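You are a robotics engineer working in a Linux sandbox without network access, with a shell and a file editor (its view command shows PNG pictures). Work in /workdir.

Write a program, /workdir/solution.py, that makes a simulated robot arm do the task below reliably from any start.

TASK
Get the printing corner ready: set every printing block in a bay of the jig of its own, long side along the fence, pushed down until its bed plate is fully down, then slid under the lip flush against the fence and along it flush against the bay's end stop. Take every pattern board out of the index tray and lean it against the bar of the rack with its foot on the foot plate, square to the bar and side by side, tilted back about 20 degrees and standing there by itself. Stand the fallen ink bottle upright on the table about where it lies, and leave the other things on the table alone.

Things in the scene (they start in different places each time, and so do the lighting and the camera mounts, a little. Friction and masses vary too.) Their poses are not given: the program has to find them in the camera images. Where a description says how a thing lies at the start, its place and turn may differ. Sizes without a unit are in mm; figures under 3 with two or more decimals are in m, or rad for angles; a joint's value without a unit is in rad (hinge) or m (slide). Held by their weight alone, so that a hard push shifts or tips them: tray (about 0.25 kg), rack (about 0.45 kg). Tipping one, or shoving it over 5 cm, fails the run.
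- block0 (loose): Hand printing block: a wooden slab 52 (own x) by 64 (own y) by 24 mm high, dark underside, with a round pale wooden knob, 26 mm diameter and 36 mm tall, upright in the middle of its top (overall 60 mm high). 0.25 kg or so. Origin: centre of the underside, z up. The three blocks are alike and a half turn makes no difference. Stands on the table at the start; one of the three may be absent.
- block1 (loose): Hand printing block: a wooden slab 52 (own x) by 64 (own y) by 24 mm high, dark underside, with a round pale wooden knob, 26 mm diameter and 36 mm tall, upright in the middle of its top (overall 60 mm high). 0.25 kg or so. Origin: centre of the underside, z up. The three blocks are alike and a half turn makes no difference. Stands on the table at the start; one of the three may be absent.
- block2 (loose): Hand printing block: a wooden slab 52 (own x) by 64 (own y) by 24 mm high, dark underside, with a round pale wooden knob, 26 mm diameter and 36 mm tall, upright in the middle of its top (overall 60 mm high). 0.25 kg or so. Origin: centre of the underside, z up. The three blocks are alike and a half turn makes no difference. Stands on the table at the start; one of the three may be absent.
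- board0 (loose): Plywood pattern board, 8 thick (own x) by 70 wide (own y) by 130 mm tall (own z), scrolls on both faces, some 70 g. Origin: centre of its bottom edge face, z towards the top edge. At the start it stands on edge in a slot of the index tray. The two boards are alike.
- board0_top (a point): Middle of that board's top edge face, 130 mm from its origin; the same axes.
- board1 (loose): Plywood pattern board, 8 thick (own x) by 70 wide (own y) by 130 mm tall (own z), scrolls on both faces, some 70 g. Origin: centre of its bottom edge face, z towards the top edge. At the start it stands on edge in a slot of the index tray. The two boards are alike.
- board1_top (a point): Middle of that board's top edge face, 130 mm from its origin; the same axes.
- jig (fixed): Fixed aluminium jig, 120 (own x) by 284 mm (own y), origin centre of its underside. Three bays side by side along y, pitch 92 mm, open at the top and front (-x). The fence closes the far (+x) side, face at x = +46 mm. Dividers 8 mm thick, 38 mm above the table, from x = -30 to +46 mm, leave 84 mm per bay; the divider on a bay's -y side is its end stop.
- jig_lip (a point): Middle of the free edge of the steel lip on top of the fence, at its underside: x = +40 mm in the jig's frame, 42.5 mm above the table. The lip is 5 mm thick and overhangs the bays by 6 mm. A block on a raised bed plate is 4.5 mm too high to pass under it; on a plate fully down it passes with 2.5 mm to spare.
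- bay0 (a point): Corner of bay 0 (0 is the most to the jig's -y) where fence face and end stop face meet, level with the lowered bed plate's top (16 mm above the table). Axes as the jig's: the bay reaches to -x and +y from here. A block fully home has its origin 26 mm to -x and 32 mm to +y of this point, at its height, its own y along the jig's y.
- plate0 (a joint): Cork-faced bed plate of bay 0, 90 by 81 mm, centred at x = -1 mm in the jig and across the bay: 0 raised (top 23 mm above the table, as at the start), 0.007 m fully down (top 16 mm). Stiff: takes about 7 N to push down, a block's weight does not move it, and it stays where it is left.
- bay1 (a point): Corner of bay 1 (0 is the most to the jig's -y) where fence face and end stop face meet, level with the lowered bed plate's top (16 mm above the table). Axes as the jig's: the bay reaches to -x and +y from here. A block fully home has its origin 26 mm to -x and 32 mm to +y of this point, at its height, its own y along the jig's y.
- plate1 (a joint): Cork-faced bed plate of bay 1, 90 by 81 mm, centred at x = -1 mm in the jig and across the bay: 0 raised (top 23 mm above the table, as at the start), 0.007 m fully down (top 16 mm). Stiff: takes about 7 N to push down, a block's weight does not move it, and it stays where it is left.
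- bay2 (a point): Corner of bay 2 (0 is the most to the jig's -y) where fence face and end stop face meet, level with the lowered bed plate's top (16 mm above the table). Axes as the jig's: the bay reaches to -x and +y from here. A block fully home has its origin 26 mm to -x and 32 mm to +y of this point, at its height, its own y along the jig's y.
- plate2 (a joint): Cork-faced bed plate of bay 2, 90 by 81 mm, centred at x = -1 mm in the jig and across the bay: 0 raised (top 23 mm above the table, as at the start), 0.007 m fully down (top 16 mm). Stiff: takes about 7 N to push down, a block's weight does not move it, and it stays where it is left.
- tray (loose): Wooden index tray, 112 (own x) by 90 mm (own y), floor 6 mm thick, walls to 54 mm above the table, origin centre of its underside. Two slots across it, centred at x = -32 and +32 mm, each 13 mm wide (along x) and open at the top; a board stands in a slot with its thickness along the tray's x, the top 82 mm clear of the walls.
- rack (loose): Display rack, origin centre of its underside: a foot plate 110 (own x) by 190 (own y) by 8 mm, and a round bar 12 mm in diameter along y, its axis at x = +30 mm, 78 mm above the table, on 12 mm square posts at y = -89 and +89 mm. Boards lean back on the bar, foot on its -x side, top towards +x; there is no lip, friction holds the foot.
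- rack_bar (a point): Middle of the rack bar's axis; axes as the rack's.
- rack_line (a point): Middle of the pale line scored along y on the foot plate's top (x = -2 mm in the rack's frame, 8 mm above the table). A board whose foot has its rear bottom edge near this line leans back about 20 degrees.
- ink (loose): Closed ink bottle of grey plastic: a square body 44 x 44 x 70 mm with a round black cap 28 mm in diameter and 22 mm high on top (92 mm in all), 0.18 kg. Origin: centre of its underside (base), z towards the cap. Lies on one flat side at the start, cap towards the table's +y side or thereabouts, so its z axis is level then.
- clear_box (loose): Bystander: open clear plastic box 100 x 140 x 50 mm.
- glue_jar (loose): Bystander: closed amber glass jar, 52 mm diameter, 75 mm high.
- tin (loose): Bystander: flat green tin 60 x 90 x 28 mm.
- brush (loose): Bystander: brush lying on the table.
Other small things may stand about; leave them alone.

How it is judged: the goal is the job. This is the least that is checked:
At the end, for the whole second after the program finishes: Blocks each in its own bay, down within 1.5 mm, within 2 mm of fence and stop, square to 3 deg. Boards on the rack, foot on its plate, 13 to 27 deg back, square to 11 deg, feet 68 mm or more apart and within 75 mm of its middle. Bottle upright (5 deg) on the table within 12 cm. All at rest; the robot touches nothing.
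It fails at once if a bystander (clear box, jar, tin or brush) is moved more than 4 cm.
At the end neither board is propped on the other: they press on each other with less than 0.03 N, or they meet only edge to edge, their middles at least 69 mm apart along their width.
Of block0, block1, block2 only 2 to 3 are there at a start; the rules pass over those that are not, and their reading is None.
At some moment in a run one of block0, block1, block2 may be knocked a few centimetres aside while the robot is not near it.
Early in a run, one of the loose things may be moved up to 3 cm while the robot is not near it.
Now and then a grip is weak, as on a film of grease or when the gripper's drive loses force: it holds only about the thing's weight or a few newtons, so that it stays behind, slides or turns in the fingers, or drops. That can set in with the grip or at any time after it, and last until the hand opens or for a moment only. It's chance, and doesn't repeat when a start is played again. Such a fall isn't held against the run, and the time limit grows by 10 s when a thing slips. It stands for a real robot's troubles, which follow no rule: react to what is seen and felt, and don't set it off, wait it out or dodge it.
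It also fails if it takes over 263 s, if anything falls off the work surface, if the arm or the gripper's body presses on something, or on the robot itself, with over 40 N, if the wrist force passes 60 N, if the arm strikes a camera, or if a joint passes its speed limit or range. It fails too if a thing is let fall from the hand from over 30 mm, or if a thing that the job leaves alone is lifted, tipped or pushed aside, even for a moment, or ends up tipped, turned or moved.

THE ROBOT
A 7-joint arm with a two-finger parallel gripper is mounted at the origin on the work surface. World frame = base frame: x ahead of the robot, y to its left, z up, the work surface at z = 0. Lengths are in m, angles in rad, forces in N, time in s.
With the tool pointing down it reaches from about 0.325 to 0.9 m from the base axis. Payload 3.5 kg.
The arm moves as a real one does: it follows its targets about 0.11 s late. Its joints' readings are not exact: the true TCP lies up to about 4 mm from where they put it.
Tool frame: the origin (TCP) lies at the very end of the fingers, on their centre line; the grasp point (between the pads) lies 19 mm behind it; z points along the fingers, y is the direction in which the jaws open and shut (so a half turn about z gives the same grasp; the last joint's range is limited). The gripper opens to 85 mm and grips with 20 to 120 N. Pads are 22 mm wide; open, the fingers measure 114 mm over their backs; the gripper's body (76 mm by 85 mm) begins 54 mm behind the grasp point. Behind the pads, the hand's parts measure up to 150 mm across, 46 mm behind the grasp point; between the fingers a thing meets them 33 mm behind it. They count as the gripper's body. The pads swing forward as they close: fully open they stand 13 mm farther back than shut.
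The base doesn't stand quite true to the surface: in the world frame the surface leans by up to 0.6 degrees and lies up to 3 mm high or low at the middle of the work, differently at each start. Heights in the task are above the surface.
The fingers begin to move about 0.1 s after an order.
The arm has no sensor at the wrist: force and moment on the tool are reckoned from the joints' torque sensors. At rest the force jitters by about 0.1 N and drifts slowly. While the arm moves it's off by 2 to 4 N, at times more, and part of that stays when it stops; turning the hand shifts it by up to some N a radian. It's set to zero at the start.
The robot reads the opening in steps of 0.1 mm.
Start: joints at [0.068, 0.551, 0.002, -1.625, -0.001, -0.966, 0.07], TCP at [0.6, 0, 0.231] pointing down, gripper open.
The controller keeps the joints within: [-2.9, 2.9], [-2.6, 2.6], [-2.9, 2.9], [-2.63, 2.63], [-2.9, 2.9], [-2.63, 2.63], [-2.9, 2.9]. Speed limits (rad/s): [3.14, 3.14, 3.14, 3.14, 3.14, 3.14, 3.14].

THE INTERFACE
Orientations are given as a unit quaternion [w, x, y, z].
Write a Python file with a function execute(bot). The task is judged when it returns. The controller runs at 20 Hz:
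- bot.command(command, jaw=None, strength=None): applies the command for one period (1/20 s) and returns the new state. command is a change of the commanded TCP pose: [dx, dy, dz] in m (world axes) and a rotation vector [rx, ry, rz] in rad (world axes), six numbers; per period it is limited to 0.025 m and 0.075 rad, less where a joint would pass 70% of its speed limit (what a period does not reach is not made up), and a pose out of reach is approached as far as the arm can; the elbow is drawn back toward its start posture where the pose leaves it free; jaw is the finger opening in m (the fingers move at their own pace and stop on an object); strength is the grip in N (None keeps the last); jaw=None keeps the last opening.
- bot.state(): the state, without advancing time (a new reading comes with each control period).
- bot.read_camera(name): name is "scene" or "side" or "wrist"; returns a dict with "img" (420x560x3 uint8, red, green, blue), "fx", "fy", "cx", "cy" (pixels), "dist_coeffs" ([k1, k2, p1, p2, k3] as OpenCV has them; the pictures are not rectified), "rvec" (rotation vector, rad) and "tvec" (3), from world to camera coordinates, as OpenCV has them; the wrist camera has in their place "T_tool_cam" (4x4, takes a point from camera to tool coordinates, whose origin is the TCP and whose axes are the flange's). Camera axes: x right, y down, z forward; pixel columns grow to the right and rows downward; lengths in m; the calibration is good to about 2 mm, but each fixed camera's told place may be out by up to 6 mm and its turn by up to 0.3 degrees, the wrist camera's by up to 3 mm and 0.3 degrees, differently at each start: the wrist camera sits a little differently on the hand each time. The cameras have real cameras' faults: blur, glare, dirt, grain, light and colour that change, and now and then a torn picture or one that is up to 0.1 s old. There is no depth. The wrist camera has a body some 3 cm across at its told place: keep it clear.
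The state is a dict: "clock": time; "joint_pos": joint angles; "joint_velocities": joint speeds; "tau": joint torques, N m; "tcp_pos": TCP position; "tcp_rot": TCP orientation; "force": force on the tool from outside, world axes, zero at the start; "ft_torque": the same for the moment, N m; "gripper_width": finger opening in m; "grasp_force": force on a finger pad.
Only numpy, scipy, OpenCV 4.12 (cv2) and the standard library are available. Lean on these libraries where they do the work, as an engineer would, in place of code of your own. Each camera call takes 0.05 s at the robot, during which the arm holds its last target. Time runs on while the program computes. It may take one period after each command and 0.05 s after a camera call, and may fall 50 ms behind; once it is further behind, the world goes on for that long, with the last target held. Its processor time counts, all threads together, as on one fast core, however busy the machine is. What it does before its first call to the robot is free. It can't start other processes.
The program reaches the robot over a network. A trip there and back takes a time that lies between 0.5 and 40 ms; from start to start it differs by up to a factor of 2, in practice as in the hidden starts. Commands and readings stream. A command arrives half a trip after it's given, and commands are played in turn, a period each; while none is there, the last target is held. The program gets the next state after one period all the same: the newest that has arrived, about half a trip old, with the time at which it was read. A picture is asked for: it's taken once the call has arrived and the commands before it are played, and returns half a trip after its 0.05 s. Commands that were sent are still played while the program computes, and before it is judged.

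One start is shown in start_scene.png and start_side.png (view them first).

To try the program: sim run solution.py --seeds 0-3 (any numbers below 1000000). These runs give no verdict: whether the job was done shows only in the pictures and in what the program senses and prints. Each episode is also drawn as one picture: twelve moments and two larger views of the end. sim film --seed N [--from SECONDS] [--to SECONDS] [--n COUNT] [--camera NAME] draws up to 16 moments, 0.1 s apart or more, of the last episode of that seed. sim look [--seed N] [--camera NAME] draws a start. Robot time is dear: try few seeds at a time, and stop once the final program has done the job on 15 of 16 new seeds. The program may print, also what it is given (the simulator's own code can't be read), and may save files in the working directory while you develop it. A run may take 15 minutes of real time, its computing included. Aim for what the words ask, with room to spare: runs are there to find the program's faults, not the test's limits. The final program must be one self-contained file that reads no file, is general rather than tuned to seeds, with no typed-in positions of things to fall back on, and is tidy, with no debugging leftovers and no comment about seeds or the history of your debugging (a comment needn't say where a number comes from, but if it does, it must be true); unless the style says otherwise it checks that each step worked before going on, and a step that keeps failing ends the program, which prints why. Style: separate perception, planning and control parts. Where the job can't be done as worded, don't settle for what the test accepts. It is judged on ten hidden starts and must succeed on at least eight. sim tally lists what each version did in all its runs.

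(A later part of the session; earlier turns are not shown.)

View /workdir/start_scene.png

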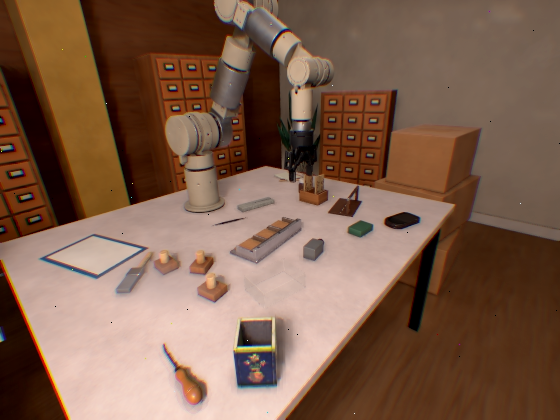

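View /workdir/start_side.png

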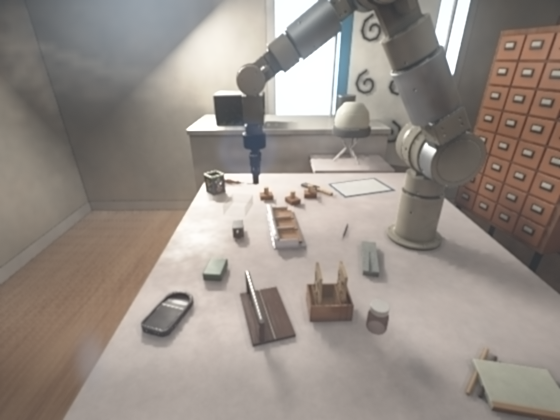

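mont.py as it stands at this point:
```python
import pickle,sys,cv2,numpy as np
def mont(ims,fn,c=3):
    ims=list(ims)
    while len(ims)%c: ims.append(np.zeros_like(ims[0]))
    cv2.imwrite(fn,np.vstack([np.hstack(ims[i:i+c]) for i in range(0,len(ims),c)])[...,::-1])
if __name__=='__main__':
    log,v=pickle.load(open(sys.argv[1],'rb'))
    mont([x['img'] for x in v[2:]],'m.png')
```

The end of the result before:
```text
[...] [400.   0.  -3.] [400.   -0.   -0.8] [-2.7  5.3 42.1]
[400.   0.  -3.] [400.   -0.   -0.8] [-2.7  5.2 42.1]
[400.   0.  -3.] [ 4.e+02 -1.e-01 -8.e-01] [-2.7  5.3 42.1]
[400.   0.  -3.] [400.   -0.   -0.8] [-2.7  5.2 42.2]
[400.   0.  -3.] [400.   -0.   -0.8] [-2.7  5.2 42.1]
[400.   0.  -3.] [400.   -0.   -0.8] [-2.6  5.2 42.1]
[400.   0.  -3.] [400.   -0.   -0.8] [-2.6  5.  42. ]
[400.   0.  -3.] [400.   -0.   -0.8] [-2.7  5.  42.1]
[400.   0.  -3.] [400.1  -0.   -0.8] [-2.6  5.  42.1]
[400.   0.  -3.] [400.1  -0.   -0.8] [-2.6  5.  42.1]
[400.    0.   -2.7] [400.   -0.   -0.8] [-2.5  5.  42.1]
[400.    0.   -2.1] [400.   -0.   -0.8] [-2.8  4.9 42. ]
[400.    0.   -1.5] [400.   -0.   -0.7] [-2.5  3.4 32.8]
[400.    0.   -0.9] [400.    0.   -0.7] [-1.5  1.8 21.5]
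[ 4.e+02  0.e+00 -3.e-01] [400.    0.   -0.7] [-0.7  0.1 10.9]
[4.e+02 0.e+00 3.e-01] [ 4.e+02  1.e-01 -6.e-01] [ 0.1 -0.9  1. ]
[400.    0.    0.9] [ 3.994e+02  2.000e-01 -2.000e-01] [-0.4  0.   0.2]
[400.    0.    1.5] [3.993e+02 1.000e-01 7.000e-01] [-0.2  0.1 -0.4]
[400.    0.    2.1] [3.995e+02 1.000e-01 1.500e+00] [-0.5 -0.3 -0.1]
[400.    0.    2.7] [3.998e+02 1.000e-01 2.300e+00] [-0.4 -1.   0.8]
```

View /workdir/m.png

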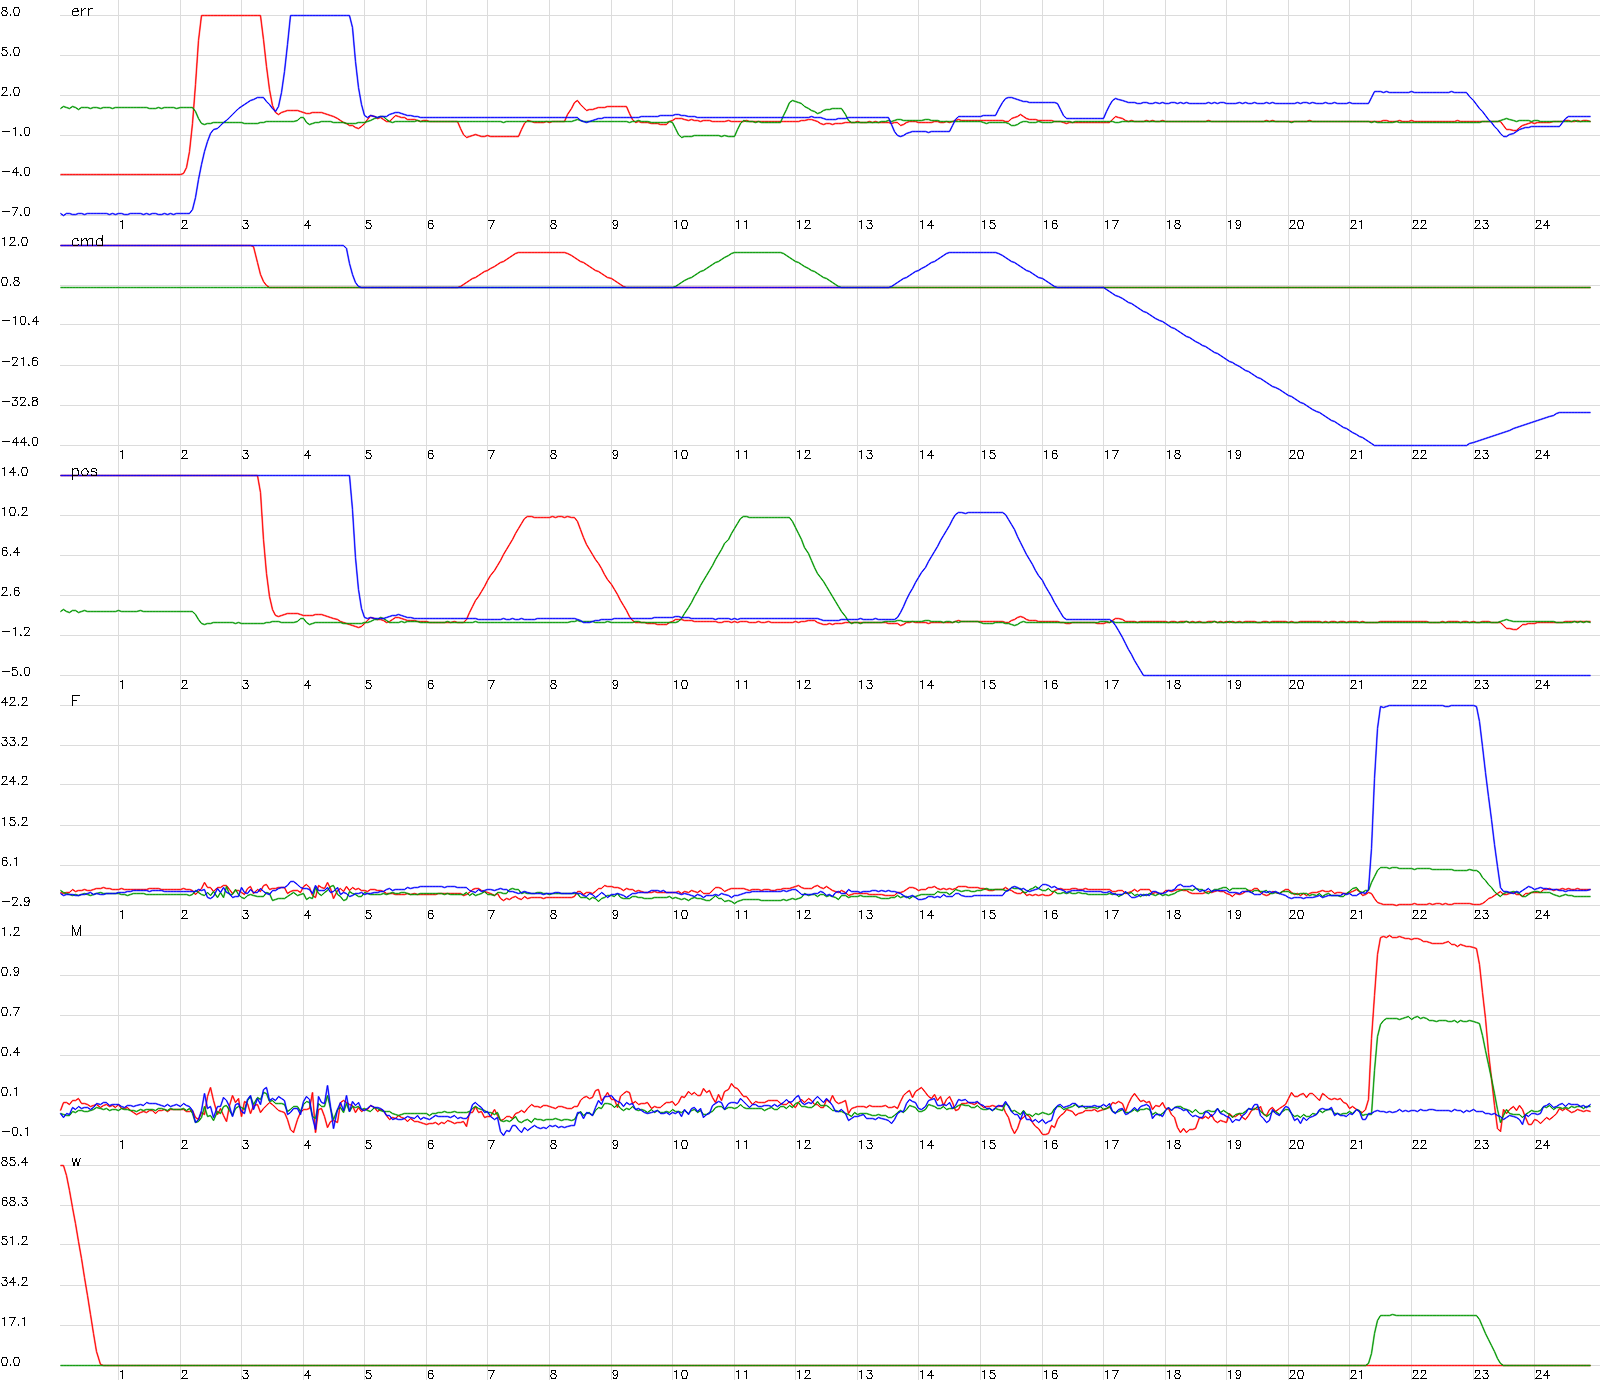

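```bash
cd /workdir; mkdir -p src; cat > src/a_head.py <<'E'
"""Get the printing corner ready: ink bottle upright, boards on the rack, blocks home in the jig.

Parts of this file:
  geometry    poses and solid models of the things
  perception  finds the models in wrist camera pictures
  planning    turns poses of things into poses of the hand
  control     free and force-guarded motion, and the gripper
  job         the steps, with their checks and retries
Lengths are in m unless a name or a comment says mm. A pose is a 4x4 matrix.
"""
from dataclasses import dataclass
from functools import cached_property
from itertools import product

import cv2
import numpy as np
from numpy.linalg import inv, norm
from scipy.optimize import least_squares
from scipy.spatial.transform import Rotation

cv2.setNumThreads(1)

MM = 1e-3
DEG = np.pi / 180
UP = np.array([0.0, 0.0, 1.0])


class StepFailed(Exception):
    """A step did not work; it may be tried again."""


class GripLost(StepFailed):
    """The thing is no longer between the fingers."""


class GiveUp(Exception):
    """The job cannot be finished."""


# ------------------------------------------------------------------ geometry

def shift(x=0.0, y=0.0, z=0.0):
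    pose = np.eye(4)
    pose[:3, 3] = x, y, z
    return pose


def turn(x=0.0, y=0.0, z=0.0):
    pose = np.eye(4)
    pose[:3, :3] = cv2.Rodrigues(np.array([x, y, z], float))[0]
    return pose


def nudge(six):
    return shift(*six[:3]) @ turn(*six[3:])


def apply(pose, points):
    return np.asarray(points) @ pose[:3, :3].T + pose[:3, 3]


def at_height(pose, z):
    return shift(z=z - pose[2, 3]) @ pose


def heading(vector):
    return np.arctan2(vector[1], vector[0])


def wrap(angle, period=2 * np.pi):
    return (angle + period / 2) % period - period / 2


def angle_between(a, b):
    return np.arccos(np.clip(a @ b, -1, 1))


def rotation_to(start, end):
    """Rotation vector, in world axes, that turns one pose into another."""
    return Rotation.from_matrix(end[:3, :3] @ start[:3, :3].T).as_rotvec()


def span(reach, step):
    count = int(round(reach / step))
    return np.arange(-count, count + 1) * step


class Prism:
    """Convex prism (sizes in mm): bounding planes, and samples along its edges.

    A sample is a point, the edge's direction and the normals of the two faces that meet there.
    """

    def __init__(self, outline, z0, z1, frame=np.eye(4), rounded=False):
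        low = np.c_[outline, np.full(len(outline), z0)] * MM
        high = low + UP * (z1 - z0) * MM
        sides = np.cross(np.roll(low, -1, 0) - low, UP)
        sides /= norm(sides, axis=1, keepdims=True)
        samples, smooth = [], []
        for i, side in enumerate(sides):
            j = (i + 1) % len(sides)
            for a, b, other, soft in ((low[i], low[j], -UP, False), (high[i], high[j], UP, False),
                                      (low[i], high[i], sides[i - 1], rounded)):
                count = max(1, int(norm(b - a) / (3.5 * MM)))
                for part in (np.arange(count) + 0.5) / count:
                    samples.append((a + part * (b - a), (b - a) / norm(b - a), side, other))
                    smooth.append(soft)
        self.samples = np.array(samples) @ frame[:3, :3].T
        self.samples[:, 0] += frame[:3, 3]
        self.smooth = np.array(smooth)
        self.normals = np.vstack([sides, -UP, UP]) @ frame[:3, :3].T
        self.offsets = (self.normals * apply(frame, np.vstack([low, low[0], high[0]]))).sum(1)

    def distance(self, points):
        """Lower bound of the distance to the prism, negative inside."""
        return (points @ self.normals.T - self.offsets).max(1)

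    def hides(self, points, eye):
        room = self.offsets - 0.2 * MM - points @ self.normals.T
        rate = (eye - points) @ self.normals.T + 1e-12
        enter = np.where(rate < 0, room / rate, 0).max(1)
        leave = np.where(rate > 0, room / rate, 1).min(1)
        return enter < leave


def box(x0, x1, y0, y1, z0, z1):
    return Prism([(x0, y0), (x1, y0), (x1, y1), (x0, y1)], z0, z1)


def cylinder(radius, z0, z1, frame=np.eye(4), corners=24):
    angles = np.arange(corners) * 2 * np.pi / corners
    return Prism(radius * np.c_[np.cos(angles), np.sin(angles)], z0, z1, frame, rounded=True)


class Shape:
    """A rigid thing made of prisms."""

    def __init__(self, *parts):
        self.parts = parts
        self.samples = np.concatenate([part.samples for part in parts])
        self.smooth = np.concatenate([part.smooth for part in parts])

    def distance(self, points):
        return np.min([part.distance(points) for part in self.parts], axis=0)

    def hides(self, points, eye):
        return np.any([part.hides(points, eye) for part in self.parts], axis=0)

    def edges(self, pose, eye, others=()):
        """Points and directions (own frame) of the edges seen from eye past the other things."""
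        own_eye = apply(inv(pose), eye)
        facing = np.einsum("nfk,nk->nf", self.samples[:, 2:], own_eye - self.samples[:, 0]) > 0
        seen = self.samples[np.where(self.smooth, facing[:, 0] != facing[:, 1], facing.any(1))]
        for shape, place in ((self, pose), *others):
            there = inv(place) @ pose
            seen = seen[~shape.hides(apply(there, seen[:, 0]), apply(there, own_eye))]
        return seen[:, 0], seen[:, 1]


BAY_Y = (-92, 0, 92)  # mm, middles of the bays
SLOT_X = (-32, 32)    # mm, middles of the tray's slots

BLOCK = Shape(box(-26, 26, -32, 32, 0, 24), cylinder(13, 24, 60))
BOARD = Shape(box(-4, 4, -35, 35, 0, 130))
BOTTLE = Shape(box(-22, 22, -22, 22, 0, 70), cylinder(14, 70, 92))
JIG_FRAME = Shape(box(-60, 60, -142, 142, 0, 10), box(46, 60, -142, 142, 10, 42.5),
                  box(40, 60, -142, 142, 42.5, 47.5),
                  *(box(-30, 46, y - 4, y + 4, 10, 38) for y in (-138, -46, 46, 138)))
JIG = Shape(*JIG_FRAME.parts, *(box(-46, 44, y - 40.5, y + 40.5, 17, 23) for y in BAY_Y))
RACK = Shape(box(-55, 55, -95, 95, 0, 8), box(-3.2, -0.8, -93, 93, 8, 8.1),
             box(24, 36, -95, -83, 8, 78), box(24, 36, 83, 95, 8, 78),
             cylinder(6, -95, 95, shift(30 * MM, 0, 78 * MM) @ turn(x=np.pi / 2), corners=16))
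TRAY = Shape(box(-56, 56, -45, -39, 0, 54), box(-56, 56, 39, 45, 0, 54),
             box(-56, -50, -39, 39, 0, 54), box(50, 56, -39, 39, 0, 54))
FULL_TRAY = Shape(*TRAY.parts, *(box(x - 4, x + 4, -35, 35, 54, 136) for x in SLOT_X))


E
cat > src/b_perc.py <<'E'
# ---------------------------------------------------------------- perception

DIRECTIONS = 12   # bins of edge direction
EDGE_LEVEL = 0.025  # log-colour slope per pixel that counts as half an edge


def pad_setback(opening):
    """How far the fingertips stand behind the TCP at this opening."""
    return 56.85 * MM - np.sqrt((57.15 * MM) ** 2 - (opening / 2 - 5.8 * MM) ** 2)


class View:
    """A wrist camera picture and the place it was taken from."""

    def __init__(self, shot, tool, mount, opening):
        self.matrix = np.array([[shot["fx"], 0, shot["cx"]], [0, shot["fy"], shot["cy"]], [0, 0, 1]])
        self.image = shot["img"]
        if np.any(shot["dist_coeffs"]):
            self.image = cv2.undistort(self.image, self.matrix, np.asarray(shot["dist_coeffs"]))
        self.tool, self.mount, self.opening = tool, mount, opening

    @property
    def camera(self):
        return self.tool @ self.mount

    @property
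    def eye(self):
        return self.camera[:3, 3]

    def pixels(self, in_camera):
        scaled = in_camera @ self.matrix.T
        return scaled[..., :2] / np.maximum(scaled[..., 2:], 1e-3)

    def project(self, points):
        return self.pixels(apply(inv(self.camera), points))

    def index(self, pixels):
        """Row and column indices; pixels outside land on the border, which is never clear."""
        rows, columns = self.image.shape[:2]
        return (np.clip(pixels[..., 1] + 0.5, 0, rows - 1).astype(int),
                np.clip(pixels[..., 0] + 0.5, 0, columns - 1).astype(int))

    @cached_property
    def clear(self):
        """Mask of the pixels that the fingers do not cover."""
        mask = np.zeros(self.image.shape[:2], np.uint8)
        mask[4:-4, 4:-4] = 1
        half, tip = self.opening / 2 / MM, -pad_setback(self.opening) / MM
        pad = list(product((-14, 14), (half - 3, half + 13), (tip + 4, tip - 40)))
        links = [*product((-17, 17), (half - 3, half + 20), (tip - 25,)),
                 *product((-22, 22), (half - 5, half + 32), (tip - 40,)),
                 *product((-22, 22), (5, 70), (-90,))]
        for corners, side in product((pad, links), (-1, 1)):
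            pixels = self.pixels(apply(inv(self.mount), np.array(corners) * [MM, side * MM, MM]))
            cv2.fillConvexPoly(mask, cv2.convexHull(pixels.astype(np.int32)), 0)
        return mask.astype(bool)

    @cached_property
    def colour(self):
        """Log brightness, warmth and greenness, each relative to the table's."""
        median = cv2.medianBlur(self.image, 3)
        image = np.where(cv2.absdiff(self.image, median) > 60, median, self.image)
        logs = np.log(cv2.GaussianBlur(image.astype(np.float32), (0, 0), 0.8) + 12)
        colour = cv2.transform(logs, np.array([[0.3, 0.4, 0.3], [1, 0, -1], [-0.5, 1, -0.5]]))
        some = colour[::6, ::6][self.clear[::6, ::6]]
        return colour - np.median(some[some[:, 0] >= np.percentile(some[:, 0], 40)], axis=0)

    @cached_property
    def slopes(self):
        return [cv2.Sobel(self.colour, -1, dx, 1 - dx, scale=1 / 8) for dx in (1, 0)]

    @cached_property
    def edge_maps(self):
        """For each direction of an edge's normal, how near a pixel is to such an edge (0 to 1)."""
        gx, gy = self.slopes
        xx, xy, yy = (cv2.transform(a * b, np.ones((1, 3))) for a, b in ((gx, gx), (gx, gy), (gy, gy)))
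        maps = []
        for angle in np.arange(DIRECTIONS) * np.pi / DIRECTIONS:
            c, s = float(np.cos(angle)), float(np.sin(angle))
            across = np.abs(c * c * xx + 2 * c * s * xy + s * s * yy)
            slope = np.maximum(np.sqrt(across) - 1.5 * np.sqrt(np.abs(xx + yy - across)), 0) ** 2
            edge = cv2.dilate(slope / (slope + (1.5 * EDGE_LEVEL) ** 2), np.ones((3, 3)))
            maps.append(np.where(self.clear, cv2.GaussianBlur(edge, (0, 0), 1.2), 0.2))
        return np.array(maps)

    @cached_property
    def wood(self):
        return np.clip((self.colour[..., 1] - 0.13) / 0.12, 0, 1) * (self.colour[..., 2] < 0.2) * self.clear

    @cached_property
    def grey(self):
        neutral = (np.abs(self.colour[..., 1]) < 0.25) & (np.abs(self.colour[..., 2]) < 0.12)
        return np.clip(-self.colour[..., 0] / 0.6, 0, 1.5) * neutral * self.clear


@dataclass
class Fit:
    pose: np.ndarray
    support: float  # share of the expected edges that the pictures show
    mount: np.ndarray


@dataclass
class Footprint:
    """How a thing resting on the table shows from above."""
    shape: Shape
    cue: str          # the View's map in which it stands out
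    patches: tuple    # (x, y, length, width) in mm
    height: float
    symmetric: bool   # a half turn makes no difference
    rest: np.ndarray  # the thing's pose in the footprint's frame


LYING = turn(y=np.pi / 2)
BLOCK_PRINT = Footprint(BLOCK, "wood", ((0, 0, 54, 66),), 20 * MM, True, np.eye(4))
JIG_PRINT = Footprint(JIG, "wood", tuple((-3, y, 84, 80) for y in BAY_Y), 23 * MM, False, np.eye(4))
RACK_PRINT = Footprint(RACK, "wood", ((0, 0, 110, 190),), 8 * MM, False, np.eye(4))
TRAY_PRINT = Footprint(FULL_TRAY, "wood", ((0, 0, 118, 96),), 54 * MM, True, np.eye(4))
BOTTLE_PRINT = Footprint(BOTTLE, "grey", ((0, 0, 88, 46),), 30 * MM, False,
                         shift(-43 * MM, 0, 22 * MM) @ LYING)


def search(view, shape, poses, offsets, others=(), keep=1):
    """Try every pose at every world offset; return those whose edges the picture shows best."""
    to_camera = inv(view.camera)
    moves = np.asarray(offsets) @ to_camera[:3, :3].T
    found = []
    for pose in poses:
        points, along = shape.edges(pose, view.eye, others)
        if len(points) < 10:
            continue
        stride = len(points) // 160 + 1
        start = apply(to_camera @ pose, points[::stride])
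        step = view.pixels(apply(to_camera @ pose, (points + MM * along)[::stride])) - view.pixels(start)
        bins = np.round(np.arctan2(step[:, 0], -step[:, 1]) * DIRECTIONS / np.pi).astype(int) % DIRECTIONS
        scores = view.edge_maps[(bins, *view.index(view.pixels(start + moves[:, None])))].mean(1)
        found.append((scores.max(), shift(*offsets[scores.argmax()]) @ pose))
    return [pose for _, pose in sorted(found, key=lambda entry: -entry[0])[:keep]]


def match_edges(view, in_camera, points, along, reach):
    """Look across each model edge for the picture's edge, up to reach pixels away.

    Returns the model points, the edge normals, the pixels found and a weight for each.
    """
    pixels = view.pixels(apply(in_camera, points))
    step = view.pixels(apply(in_camera, points + MM * along)) - pixels
    tangent = step / (norm(step, axis=1, keepdims=True) + 1e-9)
    normal = tangent[:, ::-1] * [-1, 1]
    ticks = span(reach + 0.5, 0.25)
    grid = (pixels[:, None] + ticks[:, None] * normal[:, None]).astype(np.float32)
    gx, gy = (cv2.remap(slope, grid, None, cv2.INTER_CUBIC) for slope in view.slopes)
    across, lengthwise = (norm(gx * d[:, :1, None] + gy * d[:, 1:, None], axis=2) for d in (normal, tangent))
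    peak = (across >= np.roll(across, 1, 1)) & (across > np.roll(across, -1, 1))
    peak[:, [0, -1]] = False
    slope = np.maximum(across - lengthwise, 0)
    merit = peak * slope / (slope + EDGE_LEVEL) / (1 + (2 * ticks / reach) ** 2)
    rows, best = np.arange(len(points)), merit.argmax(1)
    shown = peak[rows, best] & (slope[rows, best] > 0.5 * EDGE_LEVEL) & (np.abs(ticks[best]) <= 1.5)
    clear = view.clear[view.index(pixels)]
    return [column[clear] for column in (points, normal, grid[rows, best], merit[rows, best], shown)]


def refine(views, shape, pose, slack, others=(), mount_slack=None, reaches=(5, 4, 3, 2.5, 2)):
    """Fit a pose to the edges in the views. slack holds the prior's six deviations, in own axes.

    With mount_slack, the camera's place on the hand is fitted too.
    """
    deviations = np.r_[slack, () if mount_slack is None else mount_slack]

    def unpack(x):
        change = x * deviations
        mount = views[0].mount if mount_slack is None else views[0].mount @ nudge(change[6:])
        return pose @ nudge(change[:6]), mount

    def residuals(x, matches):
        place, mount = unpack(x)
        rows = [x]
        for view, (points, normal, found, weight, _) in zip(views, matches):
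            miss = ((view.pixels(apply(inv(view.tool @ mount) @ place, points)) - found) * normal).sum(1)
            rows.append(miss * weight * np.sqrt(200 / max(len(points), 100)))
        return np.concatenate(rows)

    x = np.zeros(len(deviations))
    edges = [shape.edges(pose, view.eye, others) for view in views]
    if min(len(points) for points, _ in edges) < 10:
        return Fit(pose, 0.0, views[0].mount)
    for reach in reaches:
        place, mount = unpack(x)
        matches = [match_edges(view, inv(view.tool @ mount) @ place, *seen, reach)
                   for view, seen in zip(views, edges)]
        x = least_squares(residuals, x, args=(matches,), method="lm", ftol=1e-2).x
    place, mount = unpack(x)
    shown = np.concatenate([match[-1] for match in matches])
    return Fit(place, shown.sum() / max(len(shown), 0.5 * sum(len(points) for points, _ in edges)), mount)


def resting_slack(pose):
    """Prior for a thing that is free to lie anywhere on a level of known height."""
    vertical = np.abs(pose[2, :3]) > 0.7
    return np.r_[np.where(vertical, 2 * MM, 20 * MM), np.where(vertical, 10 * DEG, 0.3 * DEG)]


def best_fit(fits):
    return max(fits, key=lambda fit: fit.support, default=Fit(np.eye(4), 0.0, np.eye(4)))


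def locate(view, shape, guess, reach, swing, others=()):
    """Find a resting thing within reach of a guess and within swing of its heading."""
    middle = apply(guess, shape.samples[:, 0].mean(0))
    poses = [shift(*middle) @ turn(z=a) @ shift(*-middle) @ guess for a in span(swing, 5 * DEG)]
    ticks = span(reach, 3.2 * norm(view.eye - middle) / view.matrix[0, 0])
    offsets = np.array(list(product(ticks, ticks, [0])))
    return best_fit(refine([view], shape, pose, resting_slack(pose), others)
                    for pose in search(view, shape, poses, offsets, others, keep=2))


def propose(view, footprint, count):
    """Level frames at which the colours, seen from above, match a footprint."""
    cell = 4 * MM
    ticks = span(0.4, cell)
    x, y = np.meshgrid(view.eye[0] + ticks, view.eye[1] + ticks)
    grid = view.project(np.dstack([x, y, np.full_like(x, footprint.height)])).astype(np.float32)
    plan = cv2.remap(getattr(view, footprint.cue).astype(np.float32), grid, None, cv2.INTER_LINEAR)
    radius = max(np.hypot(abs(a) + c / 2, abs(b) + d / 2) for a, b, c, d in footprint.patches)
    u, v = np.meshgrid(*2 * [span(radius + 20, cell / MM)])
    angles = np.arange(0, 180, 7.5) * DEG
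    scores = []
    for c, s in zip(np.cos(angles), np.sin(angles)):
        outside = np.min([np.maximum(np.abs(c * u + s * v - a) - length / 2, np.abs(c * v - s * u - b) - width / 2)
                          for a, b, length, width in footprint.patches], axis=0)
        core, rim = outside < 0, (outside > 2) & (outside < 14)
        scores.append(cv2.filter2D(plan, -1, (core / core.sum() - rim / rim.sum()).astype(np.float32)))
    best, which = np.max(scores, axis=0), np.argmax(scores, axis=0)
    frames = []
    while len(frames) < count and best.max() > 0.2:
        at = np.unravel_index(best.argmax(), best.shape)
        frames.append(shift(x[at], y[at]) @ turn(z=angles[which[at]]))
        best[np.hypot(x - x[at], y - y[at]) < radius * MM] = 0
    return frames


def detect(view, footprint, count, reach=12 * MM, swing=15 * DEG):
    """Candidates for a thing anywhere in the view, the best first."""
    fits = [best_fit(locate(view, footprint.shape, frame @ turn(z=flip) @ footprint.rest, reach, swing)
                     for flip in ((0,) if footprint.symmetric else (0, np.pi)))
            for frame in propose(view, footprint, count)]
    return sorted(fits, key=lambda fit: -fit.support)


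E
cat > viz.py <<'E'
import cv2,numpy as np
def draw(view,items,s=1):
    im=cv2.resize(view.image,None,fx=s,fy=s,interpolation=cv2.INTER_CUBIC)
    im=np.clip(im*min(3,200/np.median(im)),0,255).astype(np.uint8)
    cs,_=cv2.findContours(view.clear.astype(np.uint8),cv2.RETR_LIST,cv2.CHAIN_APPROX_SIMPLE); cv2.drawContours(im,[c*s for c in cs],-1,(0,0,255),1)
    for shape,pose,txt,*o in items:
        p,_=shape.edges(pose,view.eye,*o)
        if not len(p): continue
        uv=(view.project(p@pose[:3,:3].T+pose[:3,3])+.5)*s-.5
        for u in uv:
            if 0<=u[0]<im.shape[1]-1 and 0<=u[1]<im.shape[0]-1:
                if s>1: cv2.circle(im,(int(u[0]+.5),int(u[1]+.5)),1,(0,255,0),-1)
                else: im[int(u[1]+.5),int(u[0]+.5)]=(0,255,0)
        cv2.putText(im,txt,(int(np.clip(uv[:,0].mean(),0,500*s)),int(np.clip(uv[:,1].min()-3,12,410*s))),0,.45,(255,0,0),1,16)
    return im
E
cat > t1.py <<'E'
import os;os.environ['OPENBLAS_NUM_THREADS']='1'
exec(open('src/a_head.py').read()+open('src/b_perc.py').read())
import pickle,glob,time
from viz import draw
from mont import mont
def mk(c):
    s=c['state'];T=shift(*s['tcp_pos']);T[:3,:3]=Rotation.from_quat(s['tcp_rot'],scalar_first=True).as_matrix()
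    return View(c,T,c['T_tool_cam'],s['gripper_width'])
if __name__=='__main__':
  ims=[]
  for f in sorted(glob.glob('data/t*.pkl')):
    V=pickle.load(open(f,'rb'))[1];t=time.time();print(f)
    for i,L in ((5,[('rack',RACK_PRINT,2),('tray',TRAY_PRINT,4,.024,90*DEG)]),(4,[('jig',JIG_PRINT,2),('ink',BOTTLE_PRINT,4,.016,30*DEG)]),(3,[('blk',BLOCK_PRINT,7,.012,90*DEG)])):
        v=mk(V[i]);it=[]
        for n,fp,*a in L:
            r=detect(v,fp,*a); print('  ',n,[round(float(x.support),2) for x in r],(r[0].pose[:3,3]*1e3).round(),round(heading(r[0].pose[:3,1])/DEG-90))
            it+=[(fp.shape,x.pose,'%s %.2f'%(n,x.support)) for x in r[:3 if n=='blk' else 1]]
        ims.append(draw(v,it))
    print(time.time()-t)
  mont(ims[:15],'m.png');mont(ims[15:],'m2.png')
E
python3 t1.py
cat > t2.py <<'E'
from t1 import *
V=pickle.load(open('data/s00.pkl','rb'))[1]
v=[None,None]+[mk(c) for c in V[2:12]]
j=detect(v[4],JIG_PRINT,1)[0]
S=np.r_[[.02,.02,.004],np.array([.5,.5,10])*DEG]
f=refine([v[i] for i in (2,3,4,5,8,9,10)],JIG,j.pose,S,mount_slack=np.r_[[.003]*3,[.3*DEG]*3],reaches=(8,6,5,4,3,3,2,2))
print(f.pose,f.support,inv(v[2].mount)@f.mount)
for x in v[2:]: x.mount=f.mount
r=detect(v[6],RACK_PRINT,1)[0]; r=refine([v[i] for i in (3,6,7,11)],RACK,r.pose,S);print(r)
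t=detect(v[6],TRAY_PRINT,3,.024,90*DEG)[0]; t=refine([v[i] for i in (6,7,11)],FULL_TRAY,t.pose,S);print(t)
mont([draw(v[i],[(JIG,f.pose,''),(RACK,r.pose,''),(FULL_TRAY,t.pose,'')],2) for i in (5,7,8,9,10,11)],'m3.png',2)
E
python3 t2.py
```

View /workdir/m3.png

```text
data/t372240.pkl
   rack [0.94, 0.35] [547. 295.  -0.] 10
   tray [0.75, 0.53, 0.32, 0.3] [337. 312.  -0.] -4
   jig [0.95, 0.4] [497.  -3.   2.] 4
   ink [0.87, 0.59, 0.59, 0.37] [688. -61.  19.] 77
   blk [0.96, 0.89, 0.48, 0.48, 0.46, 0.43, 0.38] [ 475. -320.   -2.] -188
1.9284484386444092
data/t388628.pkl
   rack [0.88, 0.28] [537. 205.  -0.] 9
   tray [0.76, 0.49, 0.42, 0.4] [521. 397.   1.] 1
   jig [0.91, 0.42] [519. -98.   3.] -8
   ink [0.78, 0.56, 0.52, 0.51] [666.  -9.  20.] 67
   blk [0.97, 0.82, 0.58, 0.52, 0.52, 0.47, 0.27] [ 500. -332.   -2.] 70
1.7276737689971924
data/t389962.pkl
   rack [0.95, 0.22] [607. 322.   1.] 3
   tray [0.87, 0.51, 0.27, 0.22] [411. 201.   1.] -205
   jig [0.87, 0.36] [ 565. -113.   -0.] -8
   ink [0.87, 0.66, 0.38, 0.26] [710. -79.  17.] 81
   blk [0.93, 0.88, 0.44, 0.44, 0.42, 0.38, 0.22] [ 372. -299.   -3.] 89
1.7480475902557373
data/t390976.pkl
   rack [0.81, 0.45] [574. 344.   1.] 7
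   tray [0.73, 0.55, 0.53, 0.21] [408. 248.   0.] -195
   jig [0.91, 0.51] [549.  49.   0.] 1
   ink [0.5, 0.41, 0.37, 0.36] [518. 202.  23.] 1
   blk [0.98, 0.9, 0.87, 0.61, 0.57, 0.51, 0.31] [ 461. -218.   -2.] 46
1.8615164756774902
data/t401043.pkl
   rack [0.91, 0.19] [580. 326.   2.] 4
   tray [0.62, 0.49, 0.31, 0.24] [414. 313.   1.] -200
   jig [0.8, 0.21] [583. -85.   2.] -6
   ink [0.94, 0.68, 0.48, 0.36] [701. -64.  18.] 80
   blk [0.97, 0.88, 0.87, 0.63, 0.57, 0.44, 0.37] [ 469. -272.   -1.] 79
1.9406094551086426
data/t402997.pkl
   rack [0.78, 0.46] [628. 272.   2.] 9
   tray [0.73, 0.54, 0.47, 0.36] [448. 412.   3.] 26
   jig [0.72, 0.34] [457.  74.   3.] -4
   ink [0.61, 0.47, 0.35, 0.22] [497. 223.  22.] -181
   blk [0.9, 0.88, 0.87, 0.61, 0.54, 0.38] [ 536. -211.   -1.] -185
1.9435279369354248
data/t405405.pkl
   rack [0.85, 0.56] [507. 402.   1.] 1
   tray [0.67, 0.54, 0.49, 0.47] [311. 342.  -0.] 16
   jig [0.88, 0.28] [546.  81.   1.] 7
   ink [0.85, 0.56, 0.32, 0.2] [721.  -3.  20.] -243
   blk [0.92, 0.91, 0.59, 0.49, 0.46, 0.37] [ 612. -320.   -1.] 18
1.826512336730957
data/t408785.pkl
   rack [0.91, 0.35] [528. 303.   0.] 11
   tray [0.7, 0.51, 0.35, 0.34] [366. 376.   1.] 13
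   jig [0.8, 0.42] [484.  -8.  -0.] -3
   ink [0.84, 0.61, 0.36, 0.31] [624. -72.  19.] 63
   blk [0.98, 0.91, 0.9, 0.6, 0.57, 0.34, 0.34] [ 539. -288.   -3.] -260
1.9422874450683594
data/t417165.pkl
   rack [0.93, 0.26] [604. 346.   1.] 6
   tray [0.74, 0.39, 0.26, 0.21] [427. 377.  -0.] 4
   jig [0.92, 0.29] [555. -39.   1.] 4
   ink [0.69, 0.49, 0.47, 0.4] [633. 253.  22.] -268
   blk [0.96, 0.92, 0.59, 0.53, 0.4, 0.39, 0.32] [ 514. -261.   -1.] -215
1.9799087047576904
data/t427674.pkl
   rack [0.94, 0.35] [610. 219.   0.] 4
   tray [0.76, 0.46, 0.4, 0.3] [464. 236.   1.] 7
   jig [0.87, 0.34] [430. -65.   1.] -7
   ink [0.72, 0.62, 0.41, 0.3] [706. -25.  22.] 60
   blk [0.97, 0.88, 0.86, 0.54, 0.46, 0.4, 0.33] [ 529. -289.   -2.] 39
2.0081698894500732
[[ 0.9895236   0.14208839 -0.02557225  0.44726941]
 [-0.14222191  0.98982871 -0.00347123 -0.14982902]
 [ 0.02481893  0.00707179  0.99966695  0.00435218]
 [ 0.          0.          0.          1.        ]] 0.7077442498417388 [[ 0.99999632  0.00182443  0.00200689 -0.00149195]
 [-0.00182781  0.99999691  0.00168262 -0.00141744]
 [-0.00200382 -0.00168628  0.99999657 -0.0018383 ]
 [ 0.          0.          0.          1.        ]]
Fit(pose=array([[ 0.97923092, -0.20272481, -0.00307524,  0.51141062],
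       [ 0.20271533,  0.97923269, -0.00313609,  0.21890554],
       [ 0.00364714,  0.00244756,  0.99999035,  0.00267586],
       [ 0.        ,  0.        ,  0.        ,  1.        ]]), support=np.float64(0.8470539072294191), mount=array([[ 0.00202481, -0.94636495, -0.32309331,  0.0851953 ],
       [ 0.99999695,  0.0014596 ,  0.00199165, -0.00300067],
       [-0.00141324, -0.32309636,  0.94636502, -0.1442195 ],
       [ 0.        ,  0.        ,  0.        ,  1.        ]]))
Fit(pose=array([[-9.75457337e-01, -2.20188392e-01,  2.35104672e-04,
         5.09311145e-01],
       [ 2.20188301e-01, -9.75457320e-01, -3.58978385e-04,
         4.20546230e-01],
       [ 3.08377447e-04, -2.98400801e-04,  9.99999908e-01,
         2.85573635e-03],
       [ 0.00000000e+00,  0.00000000e+00,  0.00000000e+00,
         1.00000000e+00]]), support=np.float64(0.4820627802690583), mount=array([[ 0.00202481, -0.94636495, -0.32309331,  0.0851953 ],
       [ 0.99999695,  0.0014596 ,  0.00199165, -0.00300067],
       [-0.00141324, -0.32309636,  0.94636502, -0.1442195 ],
       [ 0.        ,  0.        ,  0.        ,  1.        ]]))
```

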